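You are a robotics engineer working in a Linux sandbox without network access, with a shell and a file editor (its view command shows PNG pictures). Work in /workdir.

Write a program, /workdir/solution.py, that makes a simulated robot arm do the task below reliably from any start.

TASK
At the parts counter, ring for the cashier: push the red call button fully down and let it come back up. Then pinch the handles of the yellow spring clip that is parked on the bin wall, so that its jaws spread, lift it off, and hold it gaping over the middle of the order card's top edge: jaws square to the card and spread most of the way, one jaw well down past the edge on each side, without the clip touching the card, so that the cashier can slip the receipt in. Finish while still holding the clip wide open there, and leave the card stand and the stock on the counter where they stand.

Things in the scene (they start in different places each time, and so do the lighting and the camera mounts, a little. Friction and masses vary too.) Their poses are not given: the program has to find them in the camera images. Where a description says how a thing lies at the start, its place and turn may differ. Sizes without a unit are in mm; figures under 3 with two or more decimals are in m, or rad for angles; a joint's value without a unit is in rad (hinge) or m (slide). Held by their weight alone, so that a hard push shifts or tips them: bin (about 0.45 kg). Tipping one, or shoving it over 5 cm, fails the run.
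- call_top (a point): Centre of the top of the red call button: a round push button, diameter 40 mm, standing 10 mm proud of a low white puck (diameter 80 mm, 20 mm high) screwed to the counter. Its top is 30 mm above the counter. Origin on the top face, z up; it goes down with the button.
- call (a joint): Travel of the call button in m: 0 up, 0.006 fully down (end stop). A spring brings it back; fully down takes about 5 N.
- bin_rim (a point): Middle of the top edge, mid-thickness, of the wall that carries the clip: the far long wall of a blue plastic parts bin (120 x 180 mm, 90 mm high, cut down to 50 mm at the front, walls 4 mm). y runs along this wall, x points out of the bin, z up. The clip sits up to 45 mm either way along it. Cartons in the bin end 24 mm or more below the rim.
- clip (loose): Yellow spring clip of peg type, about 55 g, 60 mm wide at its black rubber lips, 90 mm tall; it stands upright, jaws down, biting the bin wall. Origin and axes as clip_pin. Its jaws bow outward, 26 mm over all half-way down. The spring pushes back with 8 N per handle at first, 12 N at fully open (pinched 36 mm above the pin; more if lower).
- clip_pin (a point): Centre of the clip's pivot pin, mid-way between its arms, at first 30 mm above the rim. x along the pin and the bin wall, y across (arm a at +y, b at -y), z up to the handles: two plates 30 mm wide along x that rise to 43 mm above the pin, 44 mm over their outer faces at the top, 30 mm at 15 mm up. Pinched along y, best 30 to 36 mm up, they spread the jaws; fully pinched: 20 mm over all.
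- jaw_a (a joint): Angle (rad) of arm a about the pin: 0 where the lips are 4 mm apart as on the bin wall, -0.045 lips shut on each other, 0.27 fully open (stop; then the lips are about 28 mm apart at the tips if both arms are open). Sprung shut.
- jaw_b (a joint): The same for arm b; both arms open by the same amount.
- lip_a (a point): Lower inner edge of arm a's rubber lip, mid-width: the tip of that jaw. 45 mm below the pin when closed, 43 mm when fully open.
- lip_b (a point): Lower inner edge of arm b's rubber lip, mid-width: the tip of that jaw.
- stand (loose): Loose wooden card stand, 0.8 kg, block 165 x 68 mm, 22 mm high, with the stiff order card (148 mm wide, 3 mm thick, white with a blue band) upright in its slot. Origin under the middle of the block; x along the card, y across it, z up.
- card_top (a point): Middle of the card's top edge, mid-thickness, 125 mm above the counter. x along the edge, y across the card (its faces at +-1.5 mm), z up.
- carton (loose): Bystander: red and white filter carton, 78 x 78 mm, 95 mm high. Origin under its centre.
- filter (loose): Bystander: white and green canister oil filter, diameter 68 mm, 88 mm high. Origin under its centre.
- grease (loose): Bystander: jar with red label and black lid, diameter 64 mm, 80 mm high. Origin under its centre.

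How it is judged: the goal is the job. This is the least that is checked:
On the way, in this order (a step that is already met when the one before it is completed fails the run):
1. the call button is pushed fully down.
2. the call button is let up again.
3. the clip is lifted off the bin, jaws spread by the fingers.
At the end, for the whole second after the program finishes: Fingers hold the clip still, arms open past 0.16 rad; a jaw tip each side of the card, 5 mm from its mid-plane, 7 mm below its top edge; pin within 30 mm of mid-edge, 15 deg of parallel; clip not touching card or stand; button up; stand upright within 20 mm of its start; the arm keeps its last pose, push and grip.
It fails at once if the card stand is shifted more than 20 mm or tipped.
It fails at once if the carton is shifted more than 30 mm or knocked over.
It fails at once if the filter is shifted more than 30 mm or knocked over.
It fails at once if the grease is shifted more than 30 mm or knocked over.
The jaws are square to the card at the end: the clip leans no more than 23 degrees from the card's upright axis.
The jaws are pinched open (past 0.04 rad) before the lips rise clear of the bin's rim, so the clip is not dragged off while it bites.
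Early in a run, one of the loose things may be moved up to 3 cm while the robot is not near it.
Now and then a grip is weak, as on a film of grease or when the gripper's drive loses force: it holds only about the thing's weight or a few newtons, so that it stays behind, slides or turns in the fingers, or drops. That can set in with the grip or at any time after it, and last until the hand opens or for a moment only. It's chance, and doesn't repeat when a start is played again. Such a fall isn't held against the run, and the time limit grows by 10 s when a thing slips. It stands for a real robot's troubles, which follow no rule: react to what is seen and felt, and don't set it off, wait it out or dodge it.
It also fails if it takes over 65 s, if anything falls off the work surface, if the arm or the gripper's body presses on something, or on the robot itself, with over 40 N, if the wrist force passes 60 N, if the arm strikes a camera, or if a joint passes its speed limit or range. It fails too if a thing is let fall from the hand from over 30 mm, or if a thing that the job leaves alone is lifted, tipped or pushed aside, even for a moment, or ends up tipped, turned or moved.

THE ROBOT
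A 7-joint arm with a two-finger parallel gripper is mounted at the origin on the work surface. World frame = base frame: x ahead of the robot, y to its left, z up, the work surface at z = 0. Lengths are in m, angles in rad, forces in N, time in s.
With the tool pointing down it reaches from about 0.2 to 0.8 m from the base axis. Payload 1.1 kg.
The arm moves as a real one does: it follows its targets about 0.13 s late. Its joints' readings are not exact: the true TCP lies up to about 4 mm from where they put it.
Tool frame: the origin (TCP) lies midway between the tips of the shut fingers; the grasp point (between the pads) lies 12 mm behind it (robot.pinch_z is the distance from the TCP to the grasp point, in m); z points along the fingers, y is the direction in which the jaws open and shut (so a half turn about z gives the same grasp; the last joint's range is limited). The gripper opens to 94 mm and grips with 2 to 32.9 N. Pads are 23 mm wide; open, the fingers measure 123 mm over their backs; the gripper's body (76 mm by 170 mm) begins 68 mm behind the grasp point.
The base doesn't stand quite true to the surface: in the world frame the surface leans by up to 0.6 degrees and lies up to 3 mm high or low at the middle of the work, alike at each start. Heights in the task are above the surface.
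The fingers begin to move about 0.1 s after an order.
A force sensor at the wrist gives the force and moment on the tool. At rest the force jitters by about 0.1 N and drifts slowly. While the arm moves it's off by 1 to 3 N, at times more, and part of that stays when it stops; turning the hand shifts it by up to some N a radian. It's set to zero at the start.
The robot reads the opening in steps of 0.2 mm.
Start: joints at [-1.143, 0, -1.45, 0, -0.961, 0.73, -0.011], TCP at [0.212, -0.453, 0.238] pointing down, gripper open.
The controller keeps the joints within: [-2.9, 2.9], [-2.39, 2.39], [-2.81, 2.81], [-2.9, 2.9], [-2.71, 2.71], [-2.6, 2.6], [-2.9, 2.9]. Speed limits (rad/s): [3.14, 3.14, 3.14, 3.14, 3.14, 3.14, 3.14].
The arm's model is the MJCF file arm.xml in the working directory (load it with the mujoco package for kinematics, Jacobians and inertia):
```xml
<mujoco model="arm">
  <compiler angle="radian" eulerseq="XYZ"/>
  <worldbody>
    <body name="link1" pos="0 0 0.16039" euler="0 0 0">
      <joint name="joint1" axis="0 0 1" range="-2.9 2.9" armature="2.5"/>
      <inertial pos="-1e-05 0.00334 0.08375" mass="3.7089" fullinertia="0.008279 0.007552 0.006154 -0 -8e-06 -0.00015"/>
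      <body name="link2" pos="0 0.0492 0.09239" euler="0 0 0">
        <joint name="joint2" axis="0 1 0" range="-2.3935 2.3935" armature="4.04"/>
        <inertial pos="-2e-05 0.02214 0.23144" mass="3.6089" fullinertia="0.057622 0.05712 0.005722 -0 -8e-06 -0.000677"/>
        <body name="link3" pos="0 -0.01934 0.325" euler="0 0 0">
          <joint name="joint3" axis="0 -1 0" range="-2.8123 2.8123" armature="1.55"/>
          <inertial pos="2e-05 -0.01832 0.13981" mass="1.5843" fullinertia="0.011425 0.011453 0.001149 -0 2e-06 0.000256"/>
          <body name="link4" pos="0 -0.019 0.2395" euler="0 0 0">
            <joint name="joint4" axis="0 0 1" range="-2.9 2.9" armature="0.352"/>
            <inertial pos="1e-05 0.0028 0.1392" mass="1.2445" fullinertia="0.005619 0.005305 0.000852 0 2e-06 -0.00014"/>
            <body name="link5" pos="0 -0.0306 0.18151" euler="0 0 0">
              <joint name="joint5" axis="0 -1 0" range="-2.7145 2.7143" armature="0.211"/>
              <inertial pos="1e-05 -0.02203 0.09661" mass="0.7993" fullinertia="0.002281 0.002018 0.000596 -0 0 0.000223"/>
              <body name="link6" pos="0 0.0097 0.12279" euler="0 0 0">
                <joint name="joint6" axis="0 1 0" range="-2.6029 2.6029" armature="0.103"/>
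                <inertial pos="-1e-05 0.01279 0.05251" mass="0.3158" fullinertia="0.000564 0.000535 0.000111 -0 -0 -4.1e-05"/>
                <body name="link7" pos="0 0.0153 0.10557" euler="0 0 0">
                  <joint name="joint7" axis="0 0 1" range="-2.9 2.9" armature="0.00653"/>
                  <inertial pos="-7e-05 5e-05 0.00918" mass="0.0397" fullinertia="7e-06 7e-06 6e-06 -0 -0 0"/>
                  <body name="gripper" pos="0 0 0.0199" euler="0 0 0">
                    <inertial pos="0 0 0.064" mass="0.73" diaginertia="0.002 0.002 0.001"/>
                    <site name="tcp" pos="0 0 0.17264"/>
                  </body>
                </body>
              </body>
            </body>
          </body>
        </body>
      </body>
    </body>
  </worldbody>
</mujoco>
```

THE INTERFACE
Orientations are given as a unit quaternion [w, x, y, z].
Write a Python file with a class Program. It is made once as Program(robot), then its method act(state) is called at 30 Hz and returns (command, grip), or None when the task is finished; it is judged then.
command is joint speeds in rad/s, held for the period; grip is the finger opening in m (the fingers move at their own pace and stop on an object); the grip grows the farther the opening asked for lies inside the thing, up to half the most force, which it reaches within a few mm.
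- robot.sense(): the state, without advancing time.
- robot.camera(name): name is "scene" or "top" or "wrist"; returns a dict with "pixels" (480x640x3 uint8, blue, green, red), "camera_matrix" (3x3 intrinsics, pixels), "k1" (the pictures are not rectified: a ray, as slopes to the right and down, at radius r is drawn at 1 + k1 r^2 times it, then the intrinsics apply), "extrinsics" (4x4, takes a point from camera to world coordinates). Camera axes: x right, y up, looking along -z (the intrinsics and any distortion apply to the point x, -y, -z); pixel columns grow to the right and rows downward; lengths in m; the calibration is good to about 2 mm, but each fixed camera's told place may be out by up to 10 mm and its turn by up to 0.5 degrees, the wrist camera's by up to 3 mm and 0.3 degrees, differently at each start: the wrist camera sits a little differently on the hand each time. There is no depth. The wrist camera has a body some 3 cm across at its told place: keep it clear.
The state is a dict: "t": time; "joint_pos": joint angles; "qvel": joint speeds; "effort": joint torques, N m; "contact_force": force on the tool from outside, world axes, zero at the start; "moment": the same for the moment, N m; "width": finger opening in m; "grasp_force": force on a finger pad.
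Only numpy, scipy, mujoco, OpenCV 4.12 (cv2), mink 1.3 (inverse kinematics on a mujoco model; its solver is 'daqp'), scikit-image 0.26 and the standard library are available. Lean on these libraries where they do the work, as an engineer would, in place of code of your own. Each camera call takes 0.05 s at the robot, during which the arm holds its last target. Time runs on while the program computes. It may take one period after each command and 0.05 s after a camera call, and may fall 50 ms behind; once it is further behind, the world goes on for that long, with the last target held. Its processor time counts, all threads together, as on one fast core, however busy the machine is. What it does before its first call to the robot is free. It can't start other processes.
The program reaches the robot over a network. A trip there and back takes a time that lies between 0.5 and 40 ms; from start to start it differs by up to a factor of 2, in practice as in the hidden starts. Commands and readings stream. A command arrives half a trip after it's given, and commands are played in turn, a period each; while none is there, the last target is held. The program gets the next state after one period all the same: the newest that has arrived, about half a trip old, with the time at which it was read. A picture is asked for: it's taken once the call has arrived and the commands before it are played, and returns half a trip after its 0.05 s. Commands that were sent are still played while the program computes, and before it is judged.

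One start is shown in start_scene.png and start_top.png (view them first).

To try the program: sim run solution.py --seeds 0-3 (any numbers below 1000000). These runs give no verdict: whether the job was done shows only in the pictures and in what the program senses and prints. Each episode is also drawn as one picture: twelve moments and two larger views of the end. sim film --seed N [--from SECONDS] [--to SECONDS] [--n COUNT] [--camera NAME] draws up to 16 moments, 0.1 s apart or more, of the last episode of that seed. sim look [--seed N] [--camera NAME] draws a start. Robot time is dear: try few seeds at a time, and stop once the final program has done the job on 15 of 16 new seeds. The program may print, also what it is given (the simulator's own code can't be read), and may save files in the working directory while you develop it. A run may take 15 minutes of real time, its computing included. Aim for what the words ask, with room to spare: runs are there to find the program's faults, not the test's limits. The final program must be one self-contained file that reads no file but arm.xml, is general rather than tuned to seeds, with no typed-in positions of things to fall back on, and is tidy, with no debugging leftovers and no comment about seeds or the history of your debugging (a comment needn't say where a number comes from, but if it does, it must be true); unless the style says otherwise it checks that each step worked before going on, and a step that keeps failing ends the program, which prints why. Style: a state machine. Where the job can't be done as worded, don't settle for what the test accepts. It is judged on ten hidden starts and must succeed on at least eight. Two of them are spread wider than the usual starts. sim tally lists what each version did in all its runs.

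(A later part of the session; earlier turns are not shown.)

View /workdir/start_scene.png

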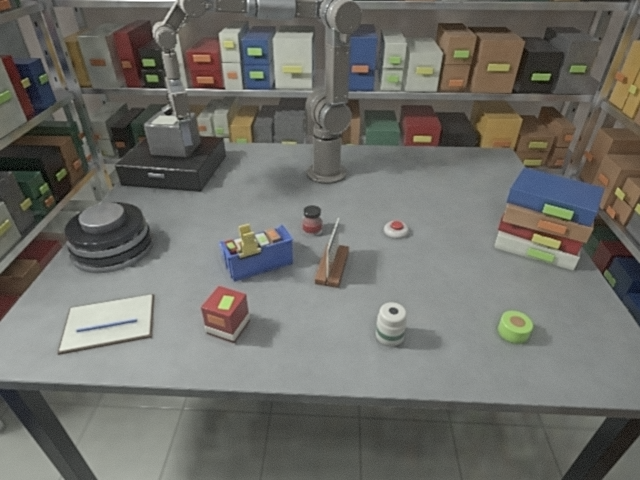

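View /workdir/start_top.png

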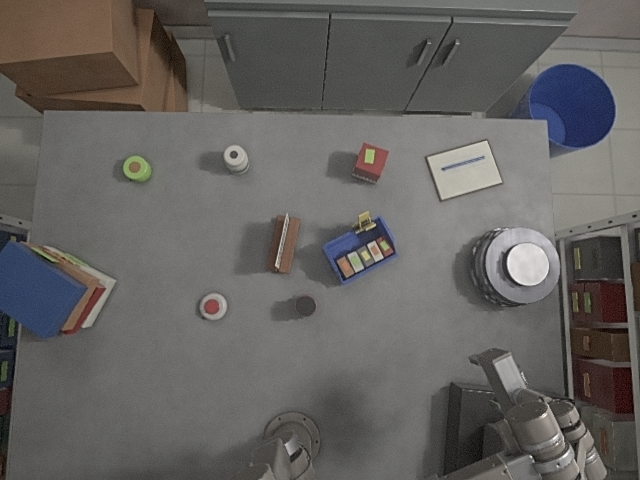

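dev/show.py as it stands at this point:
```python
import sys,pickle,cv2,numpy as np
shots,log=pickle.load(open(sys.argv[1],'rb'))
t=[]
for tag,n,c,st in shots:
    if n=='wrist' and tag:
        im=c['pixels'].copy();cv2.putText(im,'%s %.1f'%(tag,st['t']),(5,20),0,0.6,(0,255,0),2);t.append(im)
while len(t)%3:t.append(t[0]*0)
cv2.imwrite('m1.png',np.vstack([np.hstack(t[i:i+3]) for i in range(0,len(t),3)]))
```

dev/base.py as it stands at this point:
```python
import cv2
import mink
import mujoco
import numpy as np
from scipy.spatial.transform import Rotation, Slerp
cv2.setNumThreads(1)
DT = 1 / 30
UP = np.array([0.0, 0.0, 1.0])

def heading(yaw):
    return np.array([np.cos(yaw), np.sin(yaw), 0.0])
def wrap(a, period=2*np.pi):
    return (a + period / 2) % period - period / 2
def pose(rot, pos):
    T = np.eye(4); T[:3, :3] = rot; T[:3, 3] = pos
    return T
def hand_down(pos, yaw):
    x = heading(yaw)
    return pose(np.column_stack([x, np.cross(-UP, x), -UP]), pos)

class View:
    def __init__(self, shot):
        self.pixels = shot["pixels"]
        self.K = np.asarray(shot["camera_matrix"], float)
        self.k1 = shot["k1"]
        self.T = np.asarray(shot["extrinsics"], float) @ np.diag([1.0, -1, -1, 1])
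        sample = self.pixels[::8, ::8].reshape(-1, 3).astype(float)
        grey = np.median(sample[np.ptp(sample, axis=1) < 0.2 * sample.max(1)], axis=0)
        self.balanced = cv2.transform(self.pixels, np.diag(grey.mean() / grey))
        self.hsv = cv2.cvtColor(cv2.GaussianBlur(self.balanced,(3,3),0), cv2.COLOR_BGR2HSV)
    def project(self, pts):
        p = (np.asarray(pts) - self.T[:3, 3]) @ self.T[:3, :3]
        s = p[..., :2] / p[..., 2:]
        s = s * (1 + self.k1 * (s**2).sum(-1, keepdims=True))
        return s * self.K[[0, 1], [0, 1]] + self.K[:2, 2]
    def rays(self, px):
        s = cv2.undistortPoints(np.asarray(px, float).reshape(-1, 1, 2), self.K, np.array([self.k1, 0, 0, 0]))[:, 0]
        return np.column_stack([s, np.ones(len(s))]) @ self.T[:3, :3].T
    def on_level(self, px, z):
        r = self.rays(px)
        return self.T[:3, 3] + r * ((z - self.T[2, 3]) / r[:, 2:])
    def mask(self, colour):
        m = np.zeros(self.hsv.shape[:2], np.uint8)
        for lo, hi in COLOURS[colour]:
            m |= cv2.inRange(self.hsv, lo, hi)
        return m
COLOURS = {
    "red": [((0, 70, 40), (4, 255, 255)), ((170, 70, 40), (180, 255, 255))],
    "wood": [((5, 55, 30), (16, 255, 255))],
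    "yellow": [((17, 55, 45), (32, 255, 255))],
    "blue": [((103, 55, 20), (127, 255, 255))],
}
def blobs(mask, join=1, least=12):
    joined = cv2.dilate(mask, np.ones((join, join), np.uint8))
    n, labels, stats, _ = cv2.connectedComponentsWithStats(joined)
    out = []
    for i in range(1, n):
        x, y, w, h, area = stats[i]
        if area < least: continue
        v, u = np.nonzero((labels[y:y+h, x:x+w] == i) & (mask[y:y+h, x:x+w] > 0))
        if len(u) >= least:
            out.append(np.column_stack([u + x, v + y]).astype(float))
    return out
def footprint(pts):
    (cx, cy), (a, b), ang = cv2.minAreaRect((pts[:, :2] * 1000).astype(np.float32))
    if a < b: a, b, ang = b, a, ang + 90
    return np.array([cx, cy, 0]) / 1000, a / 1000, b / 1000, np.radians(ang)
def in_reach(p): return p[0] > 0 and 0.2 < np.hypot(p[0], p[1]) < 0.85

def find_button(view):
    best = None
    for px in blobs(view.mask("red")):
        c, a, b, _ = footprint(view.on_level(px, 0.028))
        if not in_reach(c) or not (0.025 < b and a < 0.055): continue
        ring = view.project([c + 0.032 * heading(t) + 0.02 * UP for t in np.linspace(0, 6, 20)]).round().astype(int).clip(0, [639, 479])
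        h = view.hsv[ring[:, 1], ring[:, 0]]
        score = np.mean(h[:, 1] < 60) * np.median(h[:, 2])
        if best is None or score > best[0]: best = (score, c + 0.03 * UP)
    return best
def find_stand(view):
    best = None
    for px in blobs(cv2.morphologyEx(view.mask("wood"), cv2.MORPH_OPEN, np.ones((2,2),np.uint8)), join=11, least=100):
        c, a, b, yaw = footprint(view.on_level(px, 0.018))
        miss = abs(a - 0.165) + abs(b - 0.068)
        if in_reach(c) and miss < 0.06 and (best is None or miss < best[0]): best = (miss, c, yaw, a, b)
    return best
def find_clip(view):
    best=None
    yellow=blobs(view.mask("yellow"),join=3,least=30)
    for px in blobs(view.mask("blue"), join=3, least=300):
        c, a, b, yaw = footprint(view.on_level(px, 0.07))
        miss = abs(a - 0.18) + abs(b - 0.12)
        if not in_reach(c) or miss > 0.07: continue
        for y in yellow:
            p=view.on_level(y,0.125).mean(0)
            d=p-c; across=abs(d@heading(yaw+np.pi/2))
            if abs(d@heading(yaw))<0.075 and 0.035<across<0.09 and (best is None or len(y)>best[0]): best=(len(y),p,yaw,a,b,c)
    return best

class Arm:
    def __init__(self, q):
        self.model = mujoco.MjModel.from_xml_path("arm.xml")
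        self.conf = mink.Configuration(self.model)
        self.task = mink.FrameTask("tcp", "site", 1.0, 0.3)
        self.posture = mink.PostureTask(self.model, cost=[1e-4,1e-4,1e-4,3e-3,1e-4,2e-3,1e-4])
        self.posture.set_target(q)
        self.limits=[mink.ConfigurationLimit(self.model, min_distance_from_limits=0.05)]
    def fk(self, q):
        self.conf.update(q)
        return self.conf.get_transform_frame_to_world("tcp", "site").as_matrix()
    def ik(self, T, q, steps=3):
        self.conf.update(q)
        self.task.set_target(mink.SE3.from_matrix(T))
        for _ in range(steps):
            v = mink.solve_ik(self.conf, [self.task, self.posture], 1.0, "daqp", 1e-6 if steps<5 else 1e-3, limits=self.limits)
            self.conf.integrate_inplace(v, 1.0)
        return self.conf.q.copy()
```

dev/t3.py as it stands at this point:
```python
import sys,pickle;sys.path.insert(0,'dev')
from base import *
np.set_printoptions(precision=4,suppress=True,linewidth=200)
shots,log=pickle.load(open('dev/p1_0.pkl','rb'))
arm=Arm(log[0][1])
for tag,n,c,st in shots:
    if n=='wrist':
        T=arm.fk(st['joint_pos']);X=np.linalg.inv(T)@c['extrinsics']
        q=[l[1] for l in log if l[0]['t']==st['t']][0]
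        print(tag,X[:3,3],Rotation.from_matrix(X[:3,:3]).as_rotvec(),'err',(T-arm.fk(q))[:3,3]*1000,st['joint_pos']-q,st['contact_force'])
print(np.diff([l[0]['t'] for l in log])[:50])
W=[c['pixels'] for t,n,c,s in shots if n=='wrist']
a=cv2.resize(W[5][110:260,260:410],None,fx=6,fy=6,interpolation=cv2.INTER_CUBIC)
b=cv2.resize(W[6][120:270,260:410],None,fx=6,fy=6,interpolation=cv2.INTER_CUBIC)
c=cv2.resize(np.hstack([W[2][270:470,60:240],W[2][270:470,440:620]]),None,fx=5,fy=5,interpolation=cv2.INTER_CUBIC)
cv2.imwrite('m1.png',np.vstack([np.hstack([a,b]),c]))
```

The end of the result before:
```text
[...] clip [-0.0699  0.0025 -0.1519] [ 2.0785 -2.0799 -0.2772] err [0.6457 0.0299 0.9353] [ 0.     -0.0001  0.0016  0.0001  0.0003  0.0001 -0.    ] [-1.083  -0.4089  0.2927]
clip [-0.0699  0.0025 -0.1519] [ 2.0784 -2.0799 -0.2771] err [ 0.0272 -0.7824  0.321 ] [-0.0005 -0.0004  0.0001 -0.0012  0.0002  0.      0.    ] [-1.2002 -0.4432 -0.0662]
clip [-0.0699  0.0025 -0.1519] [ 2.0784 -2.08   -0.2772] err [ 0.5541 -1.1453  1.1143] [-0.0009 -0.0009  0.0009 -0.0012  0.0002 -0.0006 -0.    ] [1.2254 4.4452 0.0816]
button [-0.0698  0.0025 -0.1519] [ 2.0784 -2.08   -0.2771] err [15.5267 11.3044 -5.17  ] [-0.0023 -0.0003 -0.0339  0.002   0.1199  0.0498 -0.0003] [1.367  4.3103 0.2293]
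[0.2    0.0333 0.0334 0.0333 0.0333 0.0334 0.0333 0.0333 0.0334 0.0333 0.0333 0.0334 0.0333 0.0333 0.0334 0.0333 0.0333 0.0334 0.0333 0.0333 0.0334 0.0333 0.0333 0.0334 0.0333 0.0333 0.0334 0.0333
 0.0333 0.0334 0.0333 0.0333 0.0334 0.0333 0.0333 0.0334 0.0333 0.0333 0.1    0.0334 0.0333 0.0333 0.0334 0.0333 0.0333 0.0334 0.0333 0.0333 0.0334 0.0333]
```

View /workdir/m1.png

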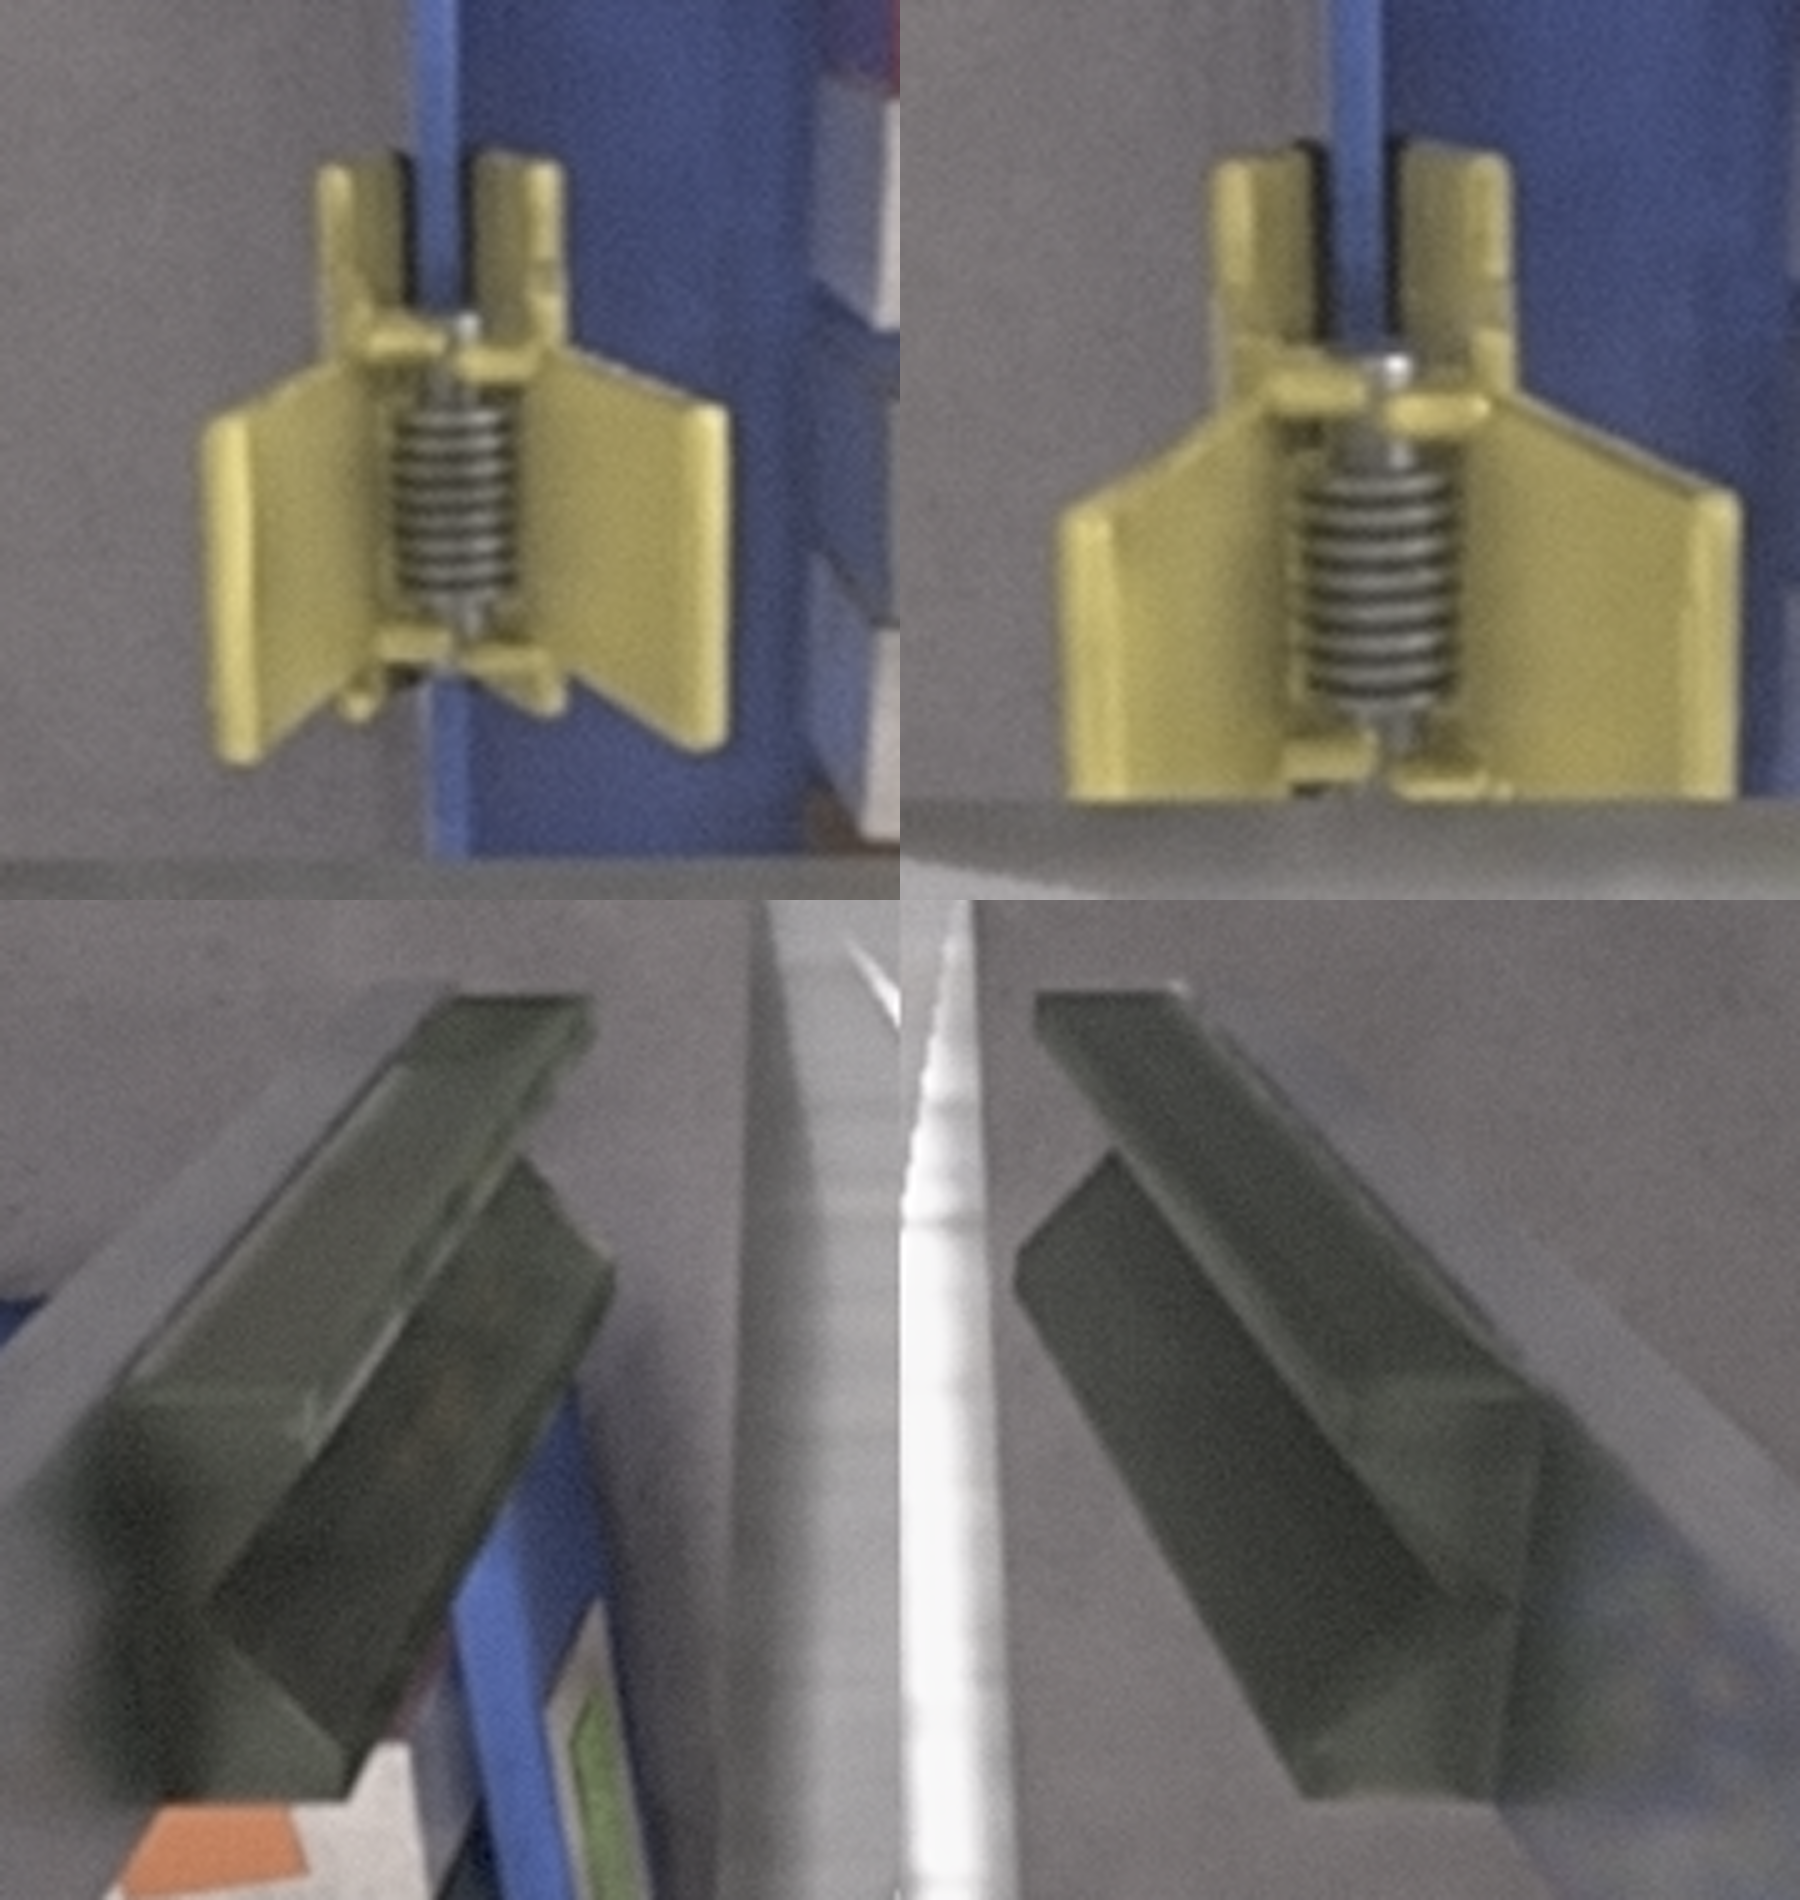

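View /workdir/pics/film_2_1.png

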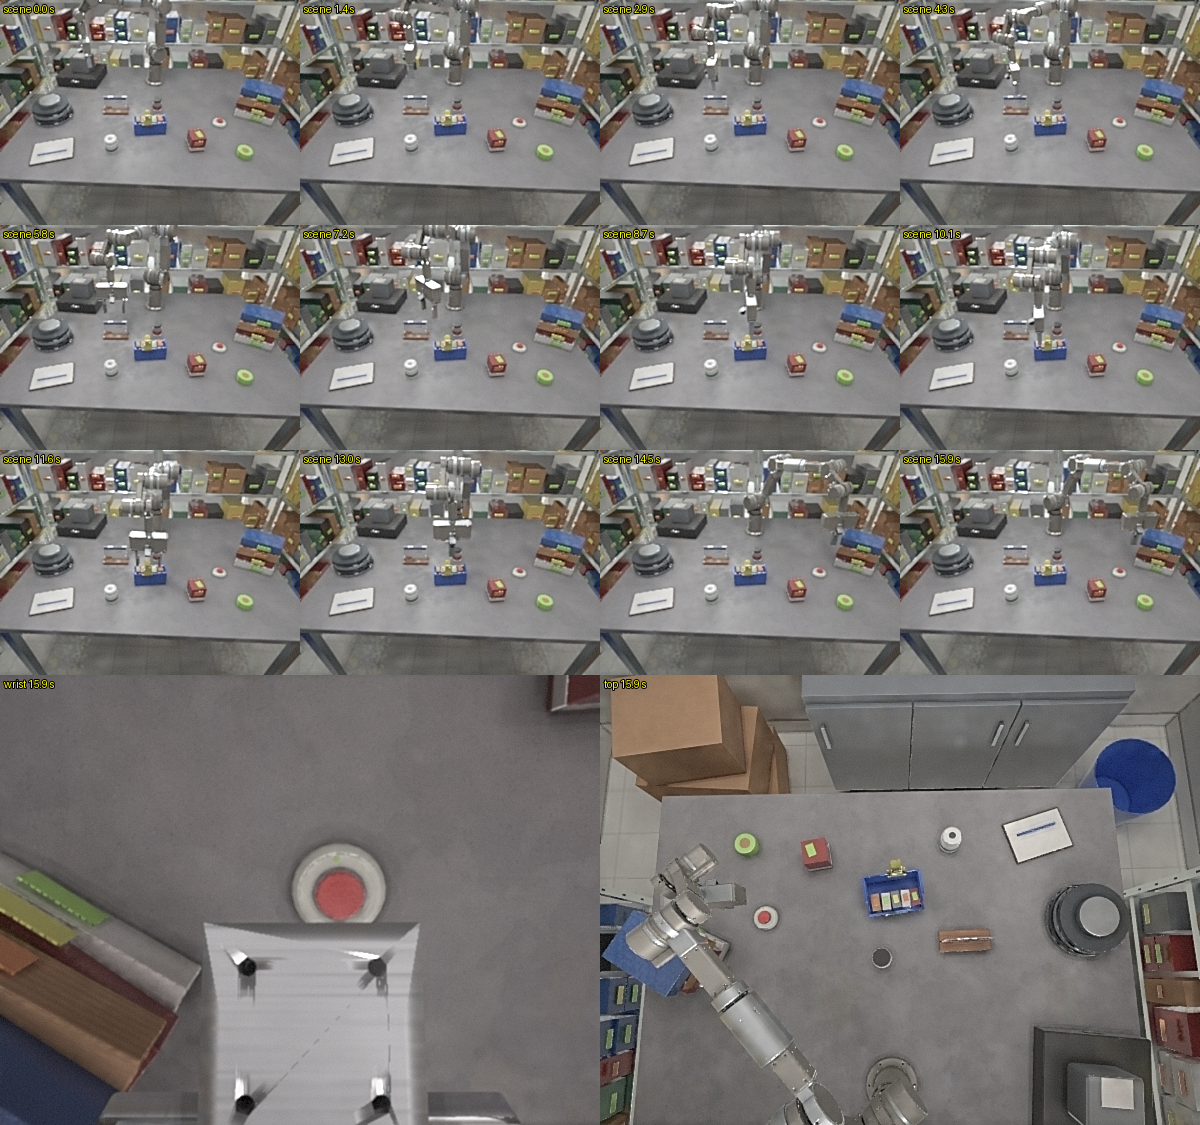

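```bash
cd /workdir; python - <<'E'
s=open('dev/base.py').read()
s=s.replace('[self.task, self.posture], 1.0, "daqp", 1e-6 if steps<5 else 1e-3','[self.task, self.posture] if steps>5 else [self.task], 1.0, "daqp", 1e-6 if steps<5 else 1e-3')
s=s.replace('cost=[1e-4,1e-4,1e-4,3e-3,1e-4,2e-3,1e-4]','cost=[0,0,0,0.02,0,0.01,0]')
open('dev/base.py','w').write(s)
E
cat > dev/t4.py <<'E'
import sys,pickle,time;sys.path.insert(0,'dev')
exec(open('dev/base.py').read()+open('dev/mot.py').read())
np.set_printoptions(precision=4,suppress=True,linewidth=200)
b=Base(None)
for r in (0.3,0.4,0.55,0.7,0.75,0.8):
  for z in (0.02,0.15,0.3):
    T=hand_down([r,0,z],2.0);t=time.time();q=b.solve(T);print(r,z,q,np.abs(b.arm.fk(q)-T).max().round(5),round(time.time()-t,4))
shots,log=pickle.load(open('dev/p1_0.pkl','rb'))
V=[View(c) for t,n,c,s in shots if n=='wrist']
v=V[5]
px=np.array([[205,420],[725,408],[725,745],[220,765]])/6+[259.6,109.6]
P=v.on_level(px,0.163);print(P,P.mean(0),np.linalg.norm(P-np.roll(P,1,0),axis=1), np.arctan2(*((P[3]+P[2]-P[0]-P[1])[1::-1])))
print(v.on_level(np.array([[430,0],[450,850]])/6+[259.6,109.6],0.09))
print(V[0+1].on_level([[319,70],[316,250]],0.125),V[3].on_level([[317,55],[314,250]],0.125))
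E
python dev/t4.py
```

```text
0.3 0.02 [-0.0175 -0.5525 -2.3777  0.     -0.7766  0.5399  1.1241] 0.00014 0.0038
0.3 0.15 [-0.0175 -0.6249 -2.1187  0.     -1.0377  0.6103  1.1241] 8e-05 0.003
0.3 0.3 [-0.0175 -0.5437 -1.7218  0.     -1.2633  0.7002  1.1241] 2e-05 0.0028
0.4 0.02 [-0.0132 -0.1787 -2.1135  0.     -0.655   0.5519  1.1284] 0.00015 0.0028
0.4 0.15 [-0.0132 -0.2881 -1.8982  0.     -0.9083  0.6233  1.1284] 9e-05 0.0029
0.4 0.3 [-0.0132 -0.259  -1.5316  0.     -1.1511  0.7178  1.1284] 1e-05 0.0029
0.55 0.02 [-0.0096  0.2673 -1.6602  0.     -0.6107  0.6035  1.132 ] 0.00013 0.0028
0.55 0.15 [-0.0096  0.1655 -1.4745  0.     -0.8295  0.6721  1.132 ] 6e-05 0.0029
0.55 0.3 [-0.0096  0.1803 -1.1185 -0.     -1.0653  0.7774  1.132 ] 6e-05 0.0029
0.7 0.02 [-0.0075  0.6993 -1.0864  0.     -0.652   0.704   1.1341] 4e-05 0.0029
0.7 0.15 [-0.0075  0.6357 -0.8853 -0.     -0.8391  0.7815  1.1341] 8e-05 0.0029
0.7 0.3 [-0.0075  0.717  -0.438   0.     -1.0203  0.9658  1.1341] 0.00053 0.0032
0.75 0.02 [-0.007   0.8685 -0.8347 -0.     -0.679   0.7594  1.1346] 5e-05 0.0026
0.75 0.15 [-0.007   0.8302 -0.6061  0.     -0.8487  0.8564  1.1346] 0.00026 0.0042
0.75 0.3 [-0.007   0.9599 -0.1063  0.     -0.878   1.1955  1.1346] 0.00171 0.0023
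0.8 0.02 [-0.0066  1.0796 -0.5079  0.     -0.7032  0.8506  1.135 ] 0.00028 0.0021
0.8 0.15 [-0.0066  1.0856 -0.2271  0.     -0.8044  1.0236  1.135 ] 0.00099 0.0033
0.8 0.3 [-0.0066  1.1253  0.      0.0001 -0.2617  1.744   1.135 ] 0.01072 0.0023
[[ 0.675  -0.0384  0.163 ]
 [ 0.6314 -0.0444  0.163 ]
 [ 0.6271 -0.0151  0.163 ]
 [ 0.6706 -0.0083  0.163 ]] [ 0.651  -0.0266  0.163 ] [0.0304 0.0439 0.0296 0.044 ] 1.716173858128669
[[ 0.6583 -0.0726  0.09  ]
 [ 0.6447  0.0204  0.09  ]]
[[ 0.4393 -0.3172  0.125 ]
 [ 0.434  -0.2062  0.125 ]] [[ 0.4405 -0.3172  0.125 ]
 [ 0.4367 -0.2405  0.125 ]]
```

```bash
cd /workdir; cat dev/base.py dev/mot.py - > dev/probe2.py <<'E'
class Program(Base):
    name='p2'
    def run(s):
        p=np.array([0.651,-0.0266,0]); y=1.716
        s.shot('scene');s.shot('top')
        yield from s.swing(hand_down(p+UP*0.25+0.06*heading(y),y)); yield from s.wait(0.4); s.shot('wrist','clip')
        yield from s.line(hand_down(p+UP*0.2+0.04*heading(y),y)); yield from s.wait(0.4); s.shot('wrist','clip')
        yield from s.line(hand_down(p+UP*0.2+0.04*heading(y)+0.09*heading(y+np.pi/2),y)); yield from s.wait(0.4); s.shot('wrist','side')
        T=hand_down(p+UP*0.21+0.02*heading(y+np.pi/2),y-np.pi/2); T[:3,:3]=Rotation.from_rotvec(heading(y)*0.8).as_matrix()@T[:3,:3]
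        T[:3,3]=p+UP*0.2+0.07*heading(y+np.pi/2)
        s.dbg=T
        yield from s.line(hand_down(p+UP*0.25+0.07*heading(y+np.pi/2),y))
        yield from s.swing(hand_down(p+UP*0.25+0.07*heading(y+np.pi/2),y+np.pi/2 if False else y-np.pi/2+2*np.pi*0+np.pi))
        yield from s.line(hand_down(p+UP*0.2+0.17*heading(y+np.pi/2),y+np.pi/2)); yield from s.wait(0.4); s.shot('wrist','side')
        yield from s.swing(hand_down(p+UP*0.22,y)); s.grip=0.064
        yield from s.line(hand_down(p+UP*0.1415,y),0.06); yield from s.wait(0.4); s.shot('wrist','pre'); s.shot('scene','pre')
        for g in np.arange(0.064,0.0,-0.001):
            s.grip=g; yield s.q
        s.grip=0
        yield from s.wait(0.5); s.shot('wrist','held');s.shot('scene','held')
        yield from s.line(hand_down(p+UP*0.24,y),0.08); yield from s.wait(0.4); s.shot('wrist','up');s.shot('scene','up');s.shot('top','up')
        p=np.array([0.436,-0.243,0]); y=1.619
        yield from s.swing(hand_down(p+UP*0.22,y)); yield from s.wait(0.4); s.shot('wrist','over');s.shot('scene','over')
        yield from s.line(hand_down(p+UP*0.168,y),0.04); yield from s.wait(0.4); s.shot('wrist','end');s.shot('scene','end');s.shot('top','end')
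E
sim run dev/probe2.py --seeds 1; python dev/show.py dev/p2_0.pkl; python - <<'E'
import pickle,numpy as np
np.set_printoptions(precision=2,suppress=True)
sh,log=pickle.load(open('/workdir/dev/p2_0.pkl','rb'))
for st,q,g in log[::3]:
    if g<0.07: print('%.2f g=%.3f w=%.4f F=%.1f'%(st['t'],g,st['width'],st['grasp_force']),st['contact_force'],st['moment'])
E
```

View /workdir/m1.png

```text
seed 1: ran (19.97 s)
  peaks (forces smoothed over 0.04 s; joint_speed as a share of its limit): {'wrist_N': 1.8, 'joint_speed': 0.77}
seed 1 drawn, picture: /workdir/pics/film_3_1.png
1 run
9.06 g=0.064 w=0.0939 F=0.0 [-0.51 -0.64 -0.27] [-0.01 -0.02  0.02]
9.16 g=0.064 w=0.0925 F=0.0 [-1.08 -0.65  0.23] [-0.01  0.    0.02]
9.26 g=0.064 w=0.0767 F=0.0 [-0.95 -0.41  0.34] [-0.01 -0.    0.02]
9.36 g=0.064 w=0.0657 F=0.0 [-1.58 -0.75 -0.02] [-0.    0.04  0.01]
9.46 g=0.064 w=0.0642 F=0.0 [-0.86 -0.33  0.21] [-0.01 -0.02  0.01]
9.56 g=0.064 w=0.0640 F=0.0 [-0.66 -0.17  0.69] [-0.01 -0.    0.02]
9.66 g=0.064 w=0.0640 F=0.0 [-1.14 -0.92  0.2 ] [-0.    0.01  0.01]
9.76 g=0.064 w=0.0640 F=0.0 [-0.9  -0.63  0.44] [-0.01  0.01  0.02]
9.86 g=0.064 w=0.0640 F=0.0 [-0.78 -0.65  0.23] [-0.  0.  0.]
9.96 g=0.064 w=0.0640 F=0.0 [-1.22 -0.52 -0.1 ] [-0.   -0.    0.02]
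10.06 g=0.064 w=0.0640 F=0.0 [-0.66 -0.29  0.17] [-0.   -0.    0.02]
10.16 g=0.064 w=0.0640 F=0.0 [-1.07 -0.69  0.2 ] [-0.01  0.    0.01]
10.26 g=0.064 w=0.0640 F=0.0 [-0.77 -0.49  0.16] [0.   0.01 0.02]
10.36 g=0.064 w=0.0640 F=0.0 [-0.95 -0.48  0.06] [0.   0.01 0.01]
10.46 g=0.064 w=0.0640 F=0.0 [-1.01 -0.38  0.15] [-0. -0.  0.]
10.56 g=0.064 w=0.0640 F=0.0 [-0.9  -0.48  0.09] [-0.01  0.01  0.01]
10.66 g=0.064 w=0.0640 F=0.0 [-0.97 -0.33  0.35] [-0.   -0.01  0.01]
10.88 g=0.064 w=0.0640 F=0.0 [-0.94 -0.41  0.11] [0.   0.01 0.02]
10.97 g=0.061 w=0.0640 F=0.0 [-0.83 -0.52  0.41] [-0.    0.02  0.01]
11.07 g=0.058 w=0.0620 F=0.0 [-0.85 -0.58  0.12] [-0.01 -0.    0.02]
11.18 g=0.055 w=0.0592 F=0.0 [-0.84 -0.51  0.12] [-0.    0.01  0.02]
11.28 g=0.052 w=0.0561 F=0.0 [-1.01 -0.4   0.11] [0.   0.   0.02]
11.38 g=0.049 w=0.0532 F=0.0 [-0.62 -0.46  0.22] [-0.    0.    0.01]
11.47 g=0.046 w=0.0502 F=0.0 [-0.98 -0.6   0.16] [-0.   -0.    0.02]
11.57 g=0.043 w=0.0471 F=0.0 [-0.81 -0.37  0.16] [0.01 0.01 0.02]
11.68 g=0.040 w=0.0442 F=0.2 [-1.29 -0.69  0.39] [-0.01  0.09  0.01]
11.78 g=0.037 w=0.0414 F=7.3 [-0.51 -0.41 -0.27] [-0.01 -0.03  0.01]
11.88 g=0.034 w=0.0383 F=7.6 [-1.07 -0.56 -0.53] [-0.    0.02  0.02]
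11.97 g=0.031 w=0.0353 F=7.9 [-1.07 -0.65 -0.56] [-0.01  0.01  0.02]
12.07 g=0.028 w=0.0324 F=8.1 [-0.99 -0.58 -0.54] [ 0.   -0.    0.01]
12.18 g=0.025 w=0.0293 F=8.4 [-1.15 -0.65 -0.56] [-0.01  0.01  0.02]
12.28 g=0.022 w=0.0263 F=8.7 [-0.91 -0.65 -0.55] [-0.   -0.    0.03]
12.38 g=0.019 w=0.0234 F=9.0 [-0.94 -0.65 -0.58] [-0.    0.    0.01]
12.47 g=0.016 w=0.0205 F=10.6 [-0.97 -0.58 -0.4 ] [-0.01  0.    0.01]
12.57 g=0.013 w=0.0198 F=16.4 [-0.97 -0.53 -0.33] [-0.01  0.01  0.02]
12.68 g=0.010 w=0.0198 F=16.4 [-0.77 -0.49 -0.38] [-0.    0.    0.02]
12.78 g=0.007 w=0.0198 F=16.4 [-0.91 -0.47 -0.52] [-0.    0.01  0.01]
12.88 g=0.004 w=0.0198 F=16.4 [-0.91 -0.38 -0.45] [-0.01  0.01  0.02]
12.97 g=0.001 w=0.0198 F=16.4 [-0.84 -0.68 -0.56] [-0.01  0.01  0.01]
13.07 g=0.000 w=0.0198 F=16.4 [-1.05 -0.32 -0.33] [0.   0.01 0.02]
13.18 g=0.000 w=0.0198 F=16.4 [-0.98 -0.57 -0.55] [0.   0.   0.01]
13.28 g=0.000 w=0.0198 F=16.4 [-1.15 -0.63 -0.48] [0.   0.01 0.02]
13.38 g=0.000 w=0.0198 F=16.4 [-0.99 -0.41 -0.38] [-0.    0.01  0.02]
13.47 g=0.000 w=0.0198 F=16.4 [-1.1  -0.55 -0.4 ] [-0.01  0.01  0.01]
13.69 g=0.000 w=0.0198 F=16.4 [-0.92 -0.49 -0.39] [-0.    0.01  0.01]
13.79 g=0.000 w=0.0198 F=16.4 [-0.86 -0.4  -0.56] [ 0.   -0.    0.01]
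13.89 g=0.000 w=0.0198 F=16.4 [-0.68 -0.82 -0.64] [-0.   -0.01  0.01]
13.99 g=0.000 w=0.0198 F=16.4 [-0.52 -0.56 -1.11] [0.   0.   0.01]
14.09 g=0.000 w=0.0198 F=16.4 [-0.84 -0.46 -1.14] [-0.01  0.01  0.01]
14.19 g=0.000 w=0.0198 F=16.4 [-0.19 -0.97  0.17] [0.   0.01 0.01]
14.29 g=0.000 w=0.0198 F=16.4 [-0.88 -0.1  -0.09] [0.   0.01 0.02]
14.39 g=0.000 w=0.0198 F=16.4 [-0.94 -0.56 -0.07] [-0.01 -0.    0.01]
14.49 g=0.000 w=0.0198 F=16.4 [-0.98  0.02 -0.6 ] [-0.01  0.01  0.01]
14.59 g=0.000 w=0.0198 F=16.4 [-1.01 -0.34 -0.63] [-0.    0.01  0.02]
14.69 g=0.000 w=0.0198 F=16.4 [-0.85 -0.74 -0.51] [-0.01  0.    0.02]
14.79 g=0.000 w=0.0198 F=16.4 [-0.73 -0.75 -0.43] [-0.01  0.01  0.01]
14.89 g=0.000 w=0.0198 F=16.4 [-0.85 -0.49 -0.76] [-0.    0.01  0.01]
14.99 g=0.000 w=0.0198 F=16.4 [-0.98 -0.32 -0.64] [-0.01  0.01  0.02]
15.09 g=0.000 w=0.0198 F=16.4 [-1.   -0.6  -0.54] [-0.    0.01  0.02]
15.19 g=0.000 w=0.0198 F=16.4 [-1.09 -0.6  -0.78] [0.   0.   0.02]
15.46 g=0.000 w=0.0198 F=16.4 [-0.96 -0.61 -0.64] [-0.    0.01  0.01]
15.56 g=0.000 w=0.0198 F=16.4 [-0.14  0.72 -0.38] [ 0.13 -0.07  0.02]
15.66 g=0.000 w=0.0198 F=16.4 [-0.26  1.69 -0.67] [ 0.13 -0.09  0.01]
15.76 g=0.000 w=0.0198 F=16.4 [ 0.05  1.49 -1.76] [ 0.09 -0.08  0.02]
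15.86 g=0.000 w=0.0198 F=16.4 [-0.72 -0.37 -0.47] [ 0.03 -0.07  0.02]
15.96 g=0.000 w=0.0198 F=16.4 [-0.69 -1.41  0.5 ] [-0.06 -0.02  0.02]
16.06 g=0.000 w=0.0198 F=16.4 [-1.99 -2.75 -1.81] [-0.09  0.05  0.01]
16.16 g=0.000 w=0.0198 F=16.4 [-2.58 -0.45 -0.24] [-0.07  0.11  0.01]
16.26 g=0.000 w=0.0198 F=16.4 [-2.17 -0.92 -0.6 ] [-0.07  0.11  0.01]
16.36 g=0.000 w=0.0198 F=16.4 [-1.99 -0.75 -0.5 ] [-0.02  0.06  0.01]
16.46 g=0.000 w=0.0198 F=16.4 [-1.35 -0.7  -0.92] [-0.    0.01  0.02]
16.56 g=0.000 w=0.0198 F=16.4 [-1.29 -0.58 -0.91] [-0.    0.01  0.02]
16.66 g=0.000 w=0.0198 F=16.4 [-1.29 -0.48 -0.5 ] [0.   0.   0.02]
16.88 g=0.000 w=0.0198 F=16.4 [-1.35 -0.61 -0.54] [0.01 0.01 0.01]
16.98 g=0.000 w=0.0198 F=16.4 [-1.27 -0.66 -0.49] [-0.    0.    0.03]
17.07 g=0.000 w=0.0198 F=16.4 [-1.25 -0.79 -0.59] [-0.    0.    0.01]
17.18 g=0.000 w=0.0198 F=16.4 [-1.08 -0.37 -0.53] [ 0.01 -0.01  0.03]
17.27 g=0.000 w=0.0198 F=16.4 [-1.72 -0.64 -0.29] [0.01 0.04 0.01]
17.38 g=0.000 w=0.0198 F=16.4 [-1.43 -0.94 -0.72] [-0.01  0.    0.02]
17.48 g=0.000 w=0.0198 F=16.4 [-1.21 -0.6  -0.26] [0.   0.01 0.02]
17.57 g=0.000 w=0.0198 F=16.4 [-1.49 -0.57 -0.45] [-0.   -0.    0.02]
17.68 g=0.000 w=0.0198 F=16.4 [-1.55 -0.73 -0.47] [-0.    0.01  0.02]
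17.77 g=0.000 w=0.0198 F=16.4 [-1.55 -0.71 -0.52] [-0.    0.01  0.02]
17.88 g=0.000 w=0.0198 F=16.4 [-1.14 -0.77 -0.42] [-0.    0.    0.02]
17.98 g=0.000 w=0.0198 F=16.4 [-1.38 -0.64 -0.48] [ 0.   -0.    0.02]
18.07 g=0.000 w=0.0198 F=16.4 [-1.14 -0.36 -0.22] [-0.   -0.    0.04]
18.18 g=0.000 w=0.0198 F=16.4 [-1.27 -0.81 -0.43] [-0.    0.    0.02]
18.27 g=0.000 w=0.0198 F=16.4 [-1.12 -0.79 -0.38] [-0.    0.    0.02]
18.38 g=0.000 w=0.0198 F=16.4 [-1.24 -0.8  -0.14] [0.   0.01 0.02]
18.48 g=0.000 w=0.0198 F=16.4 [-1.32 -0.78 -0.2 ] [ 0.   -0.    0.01]
```

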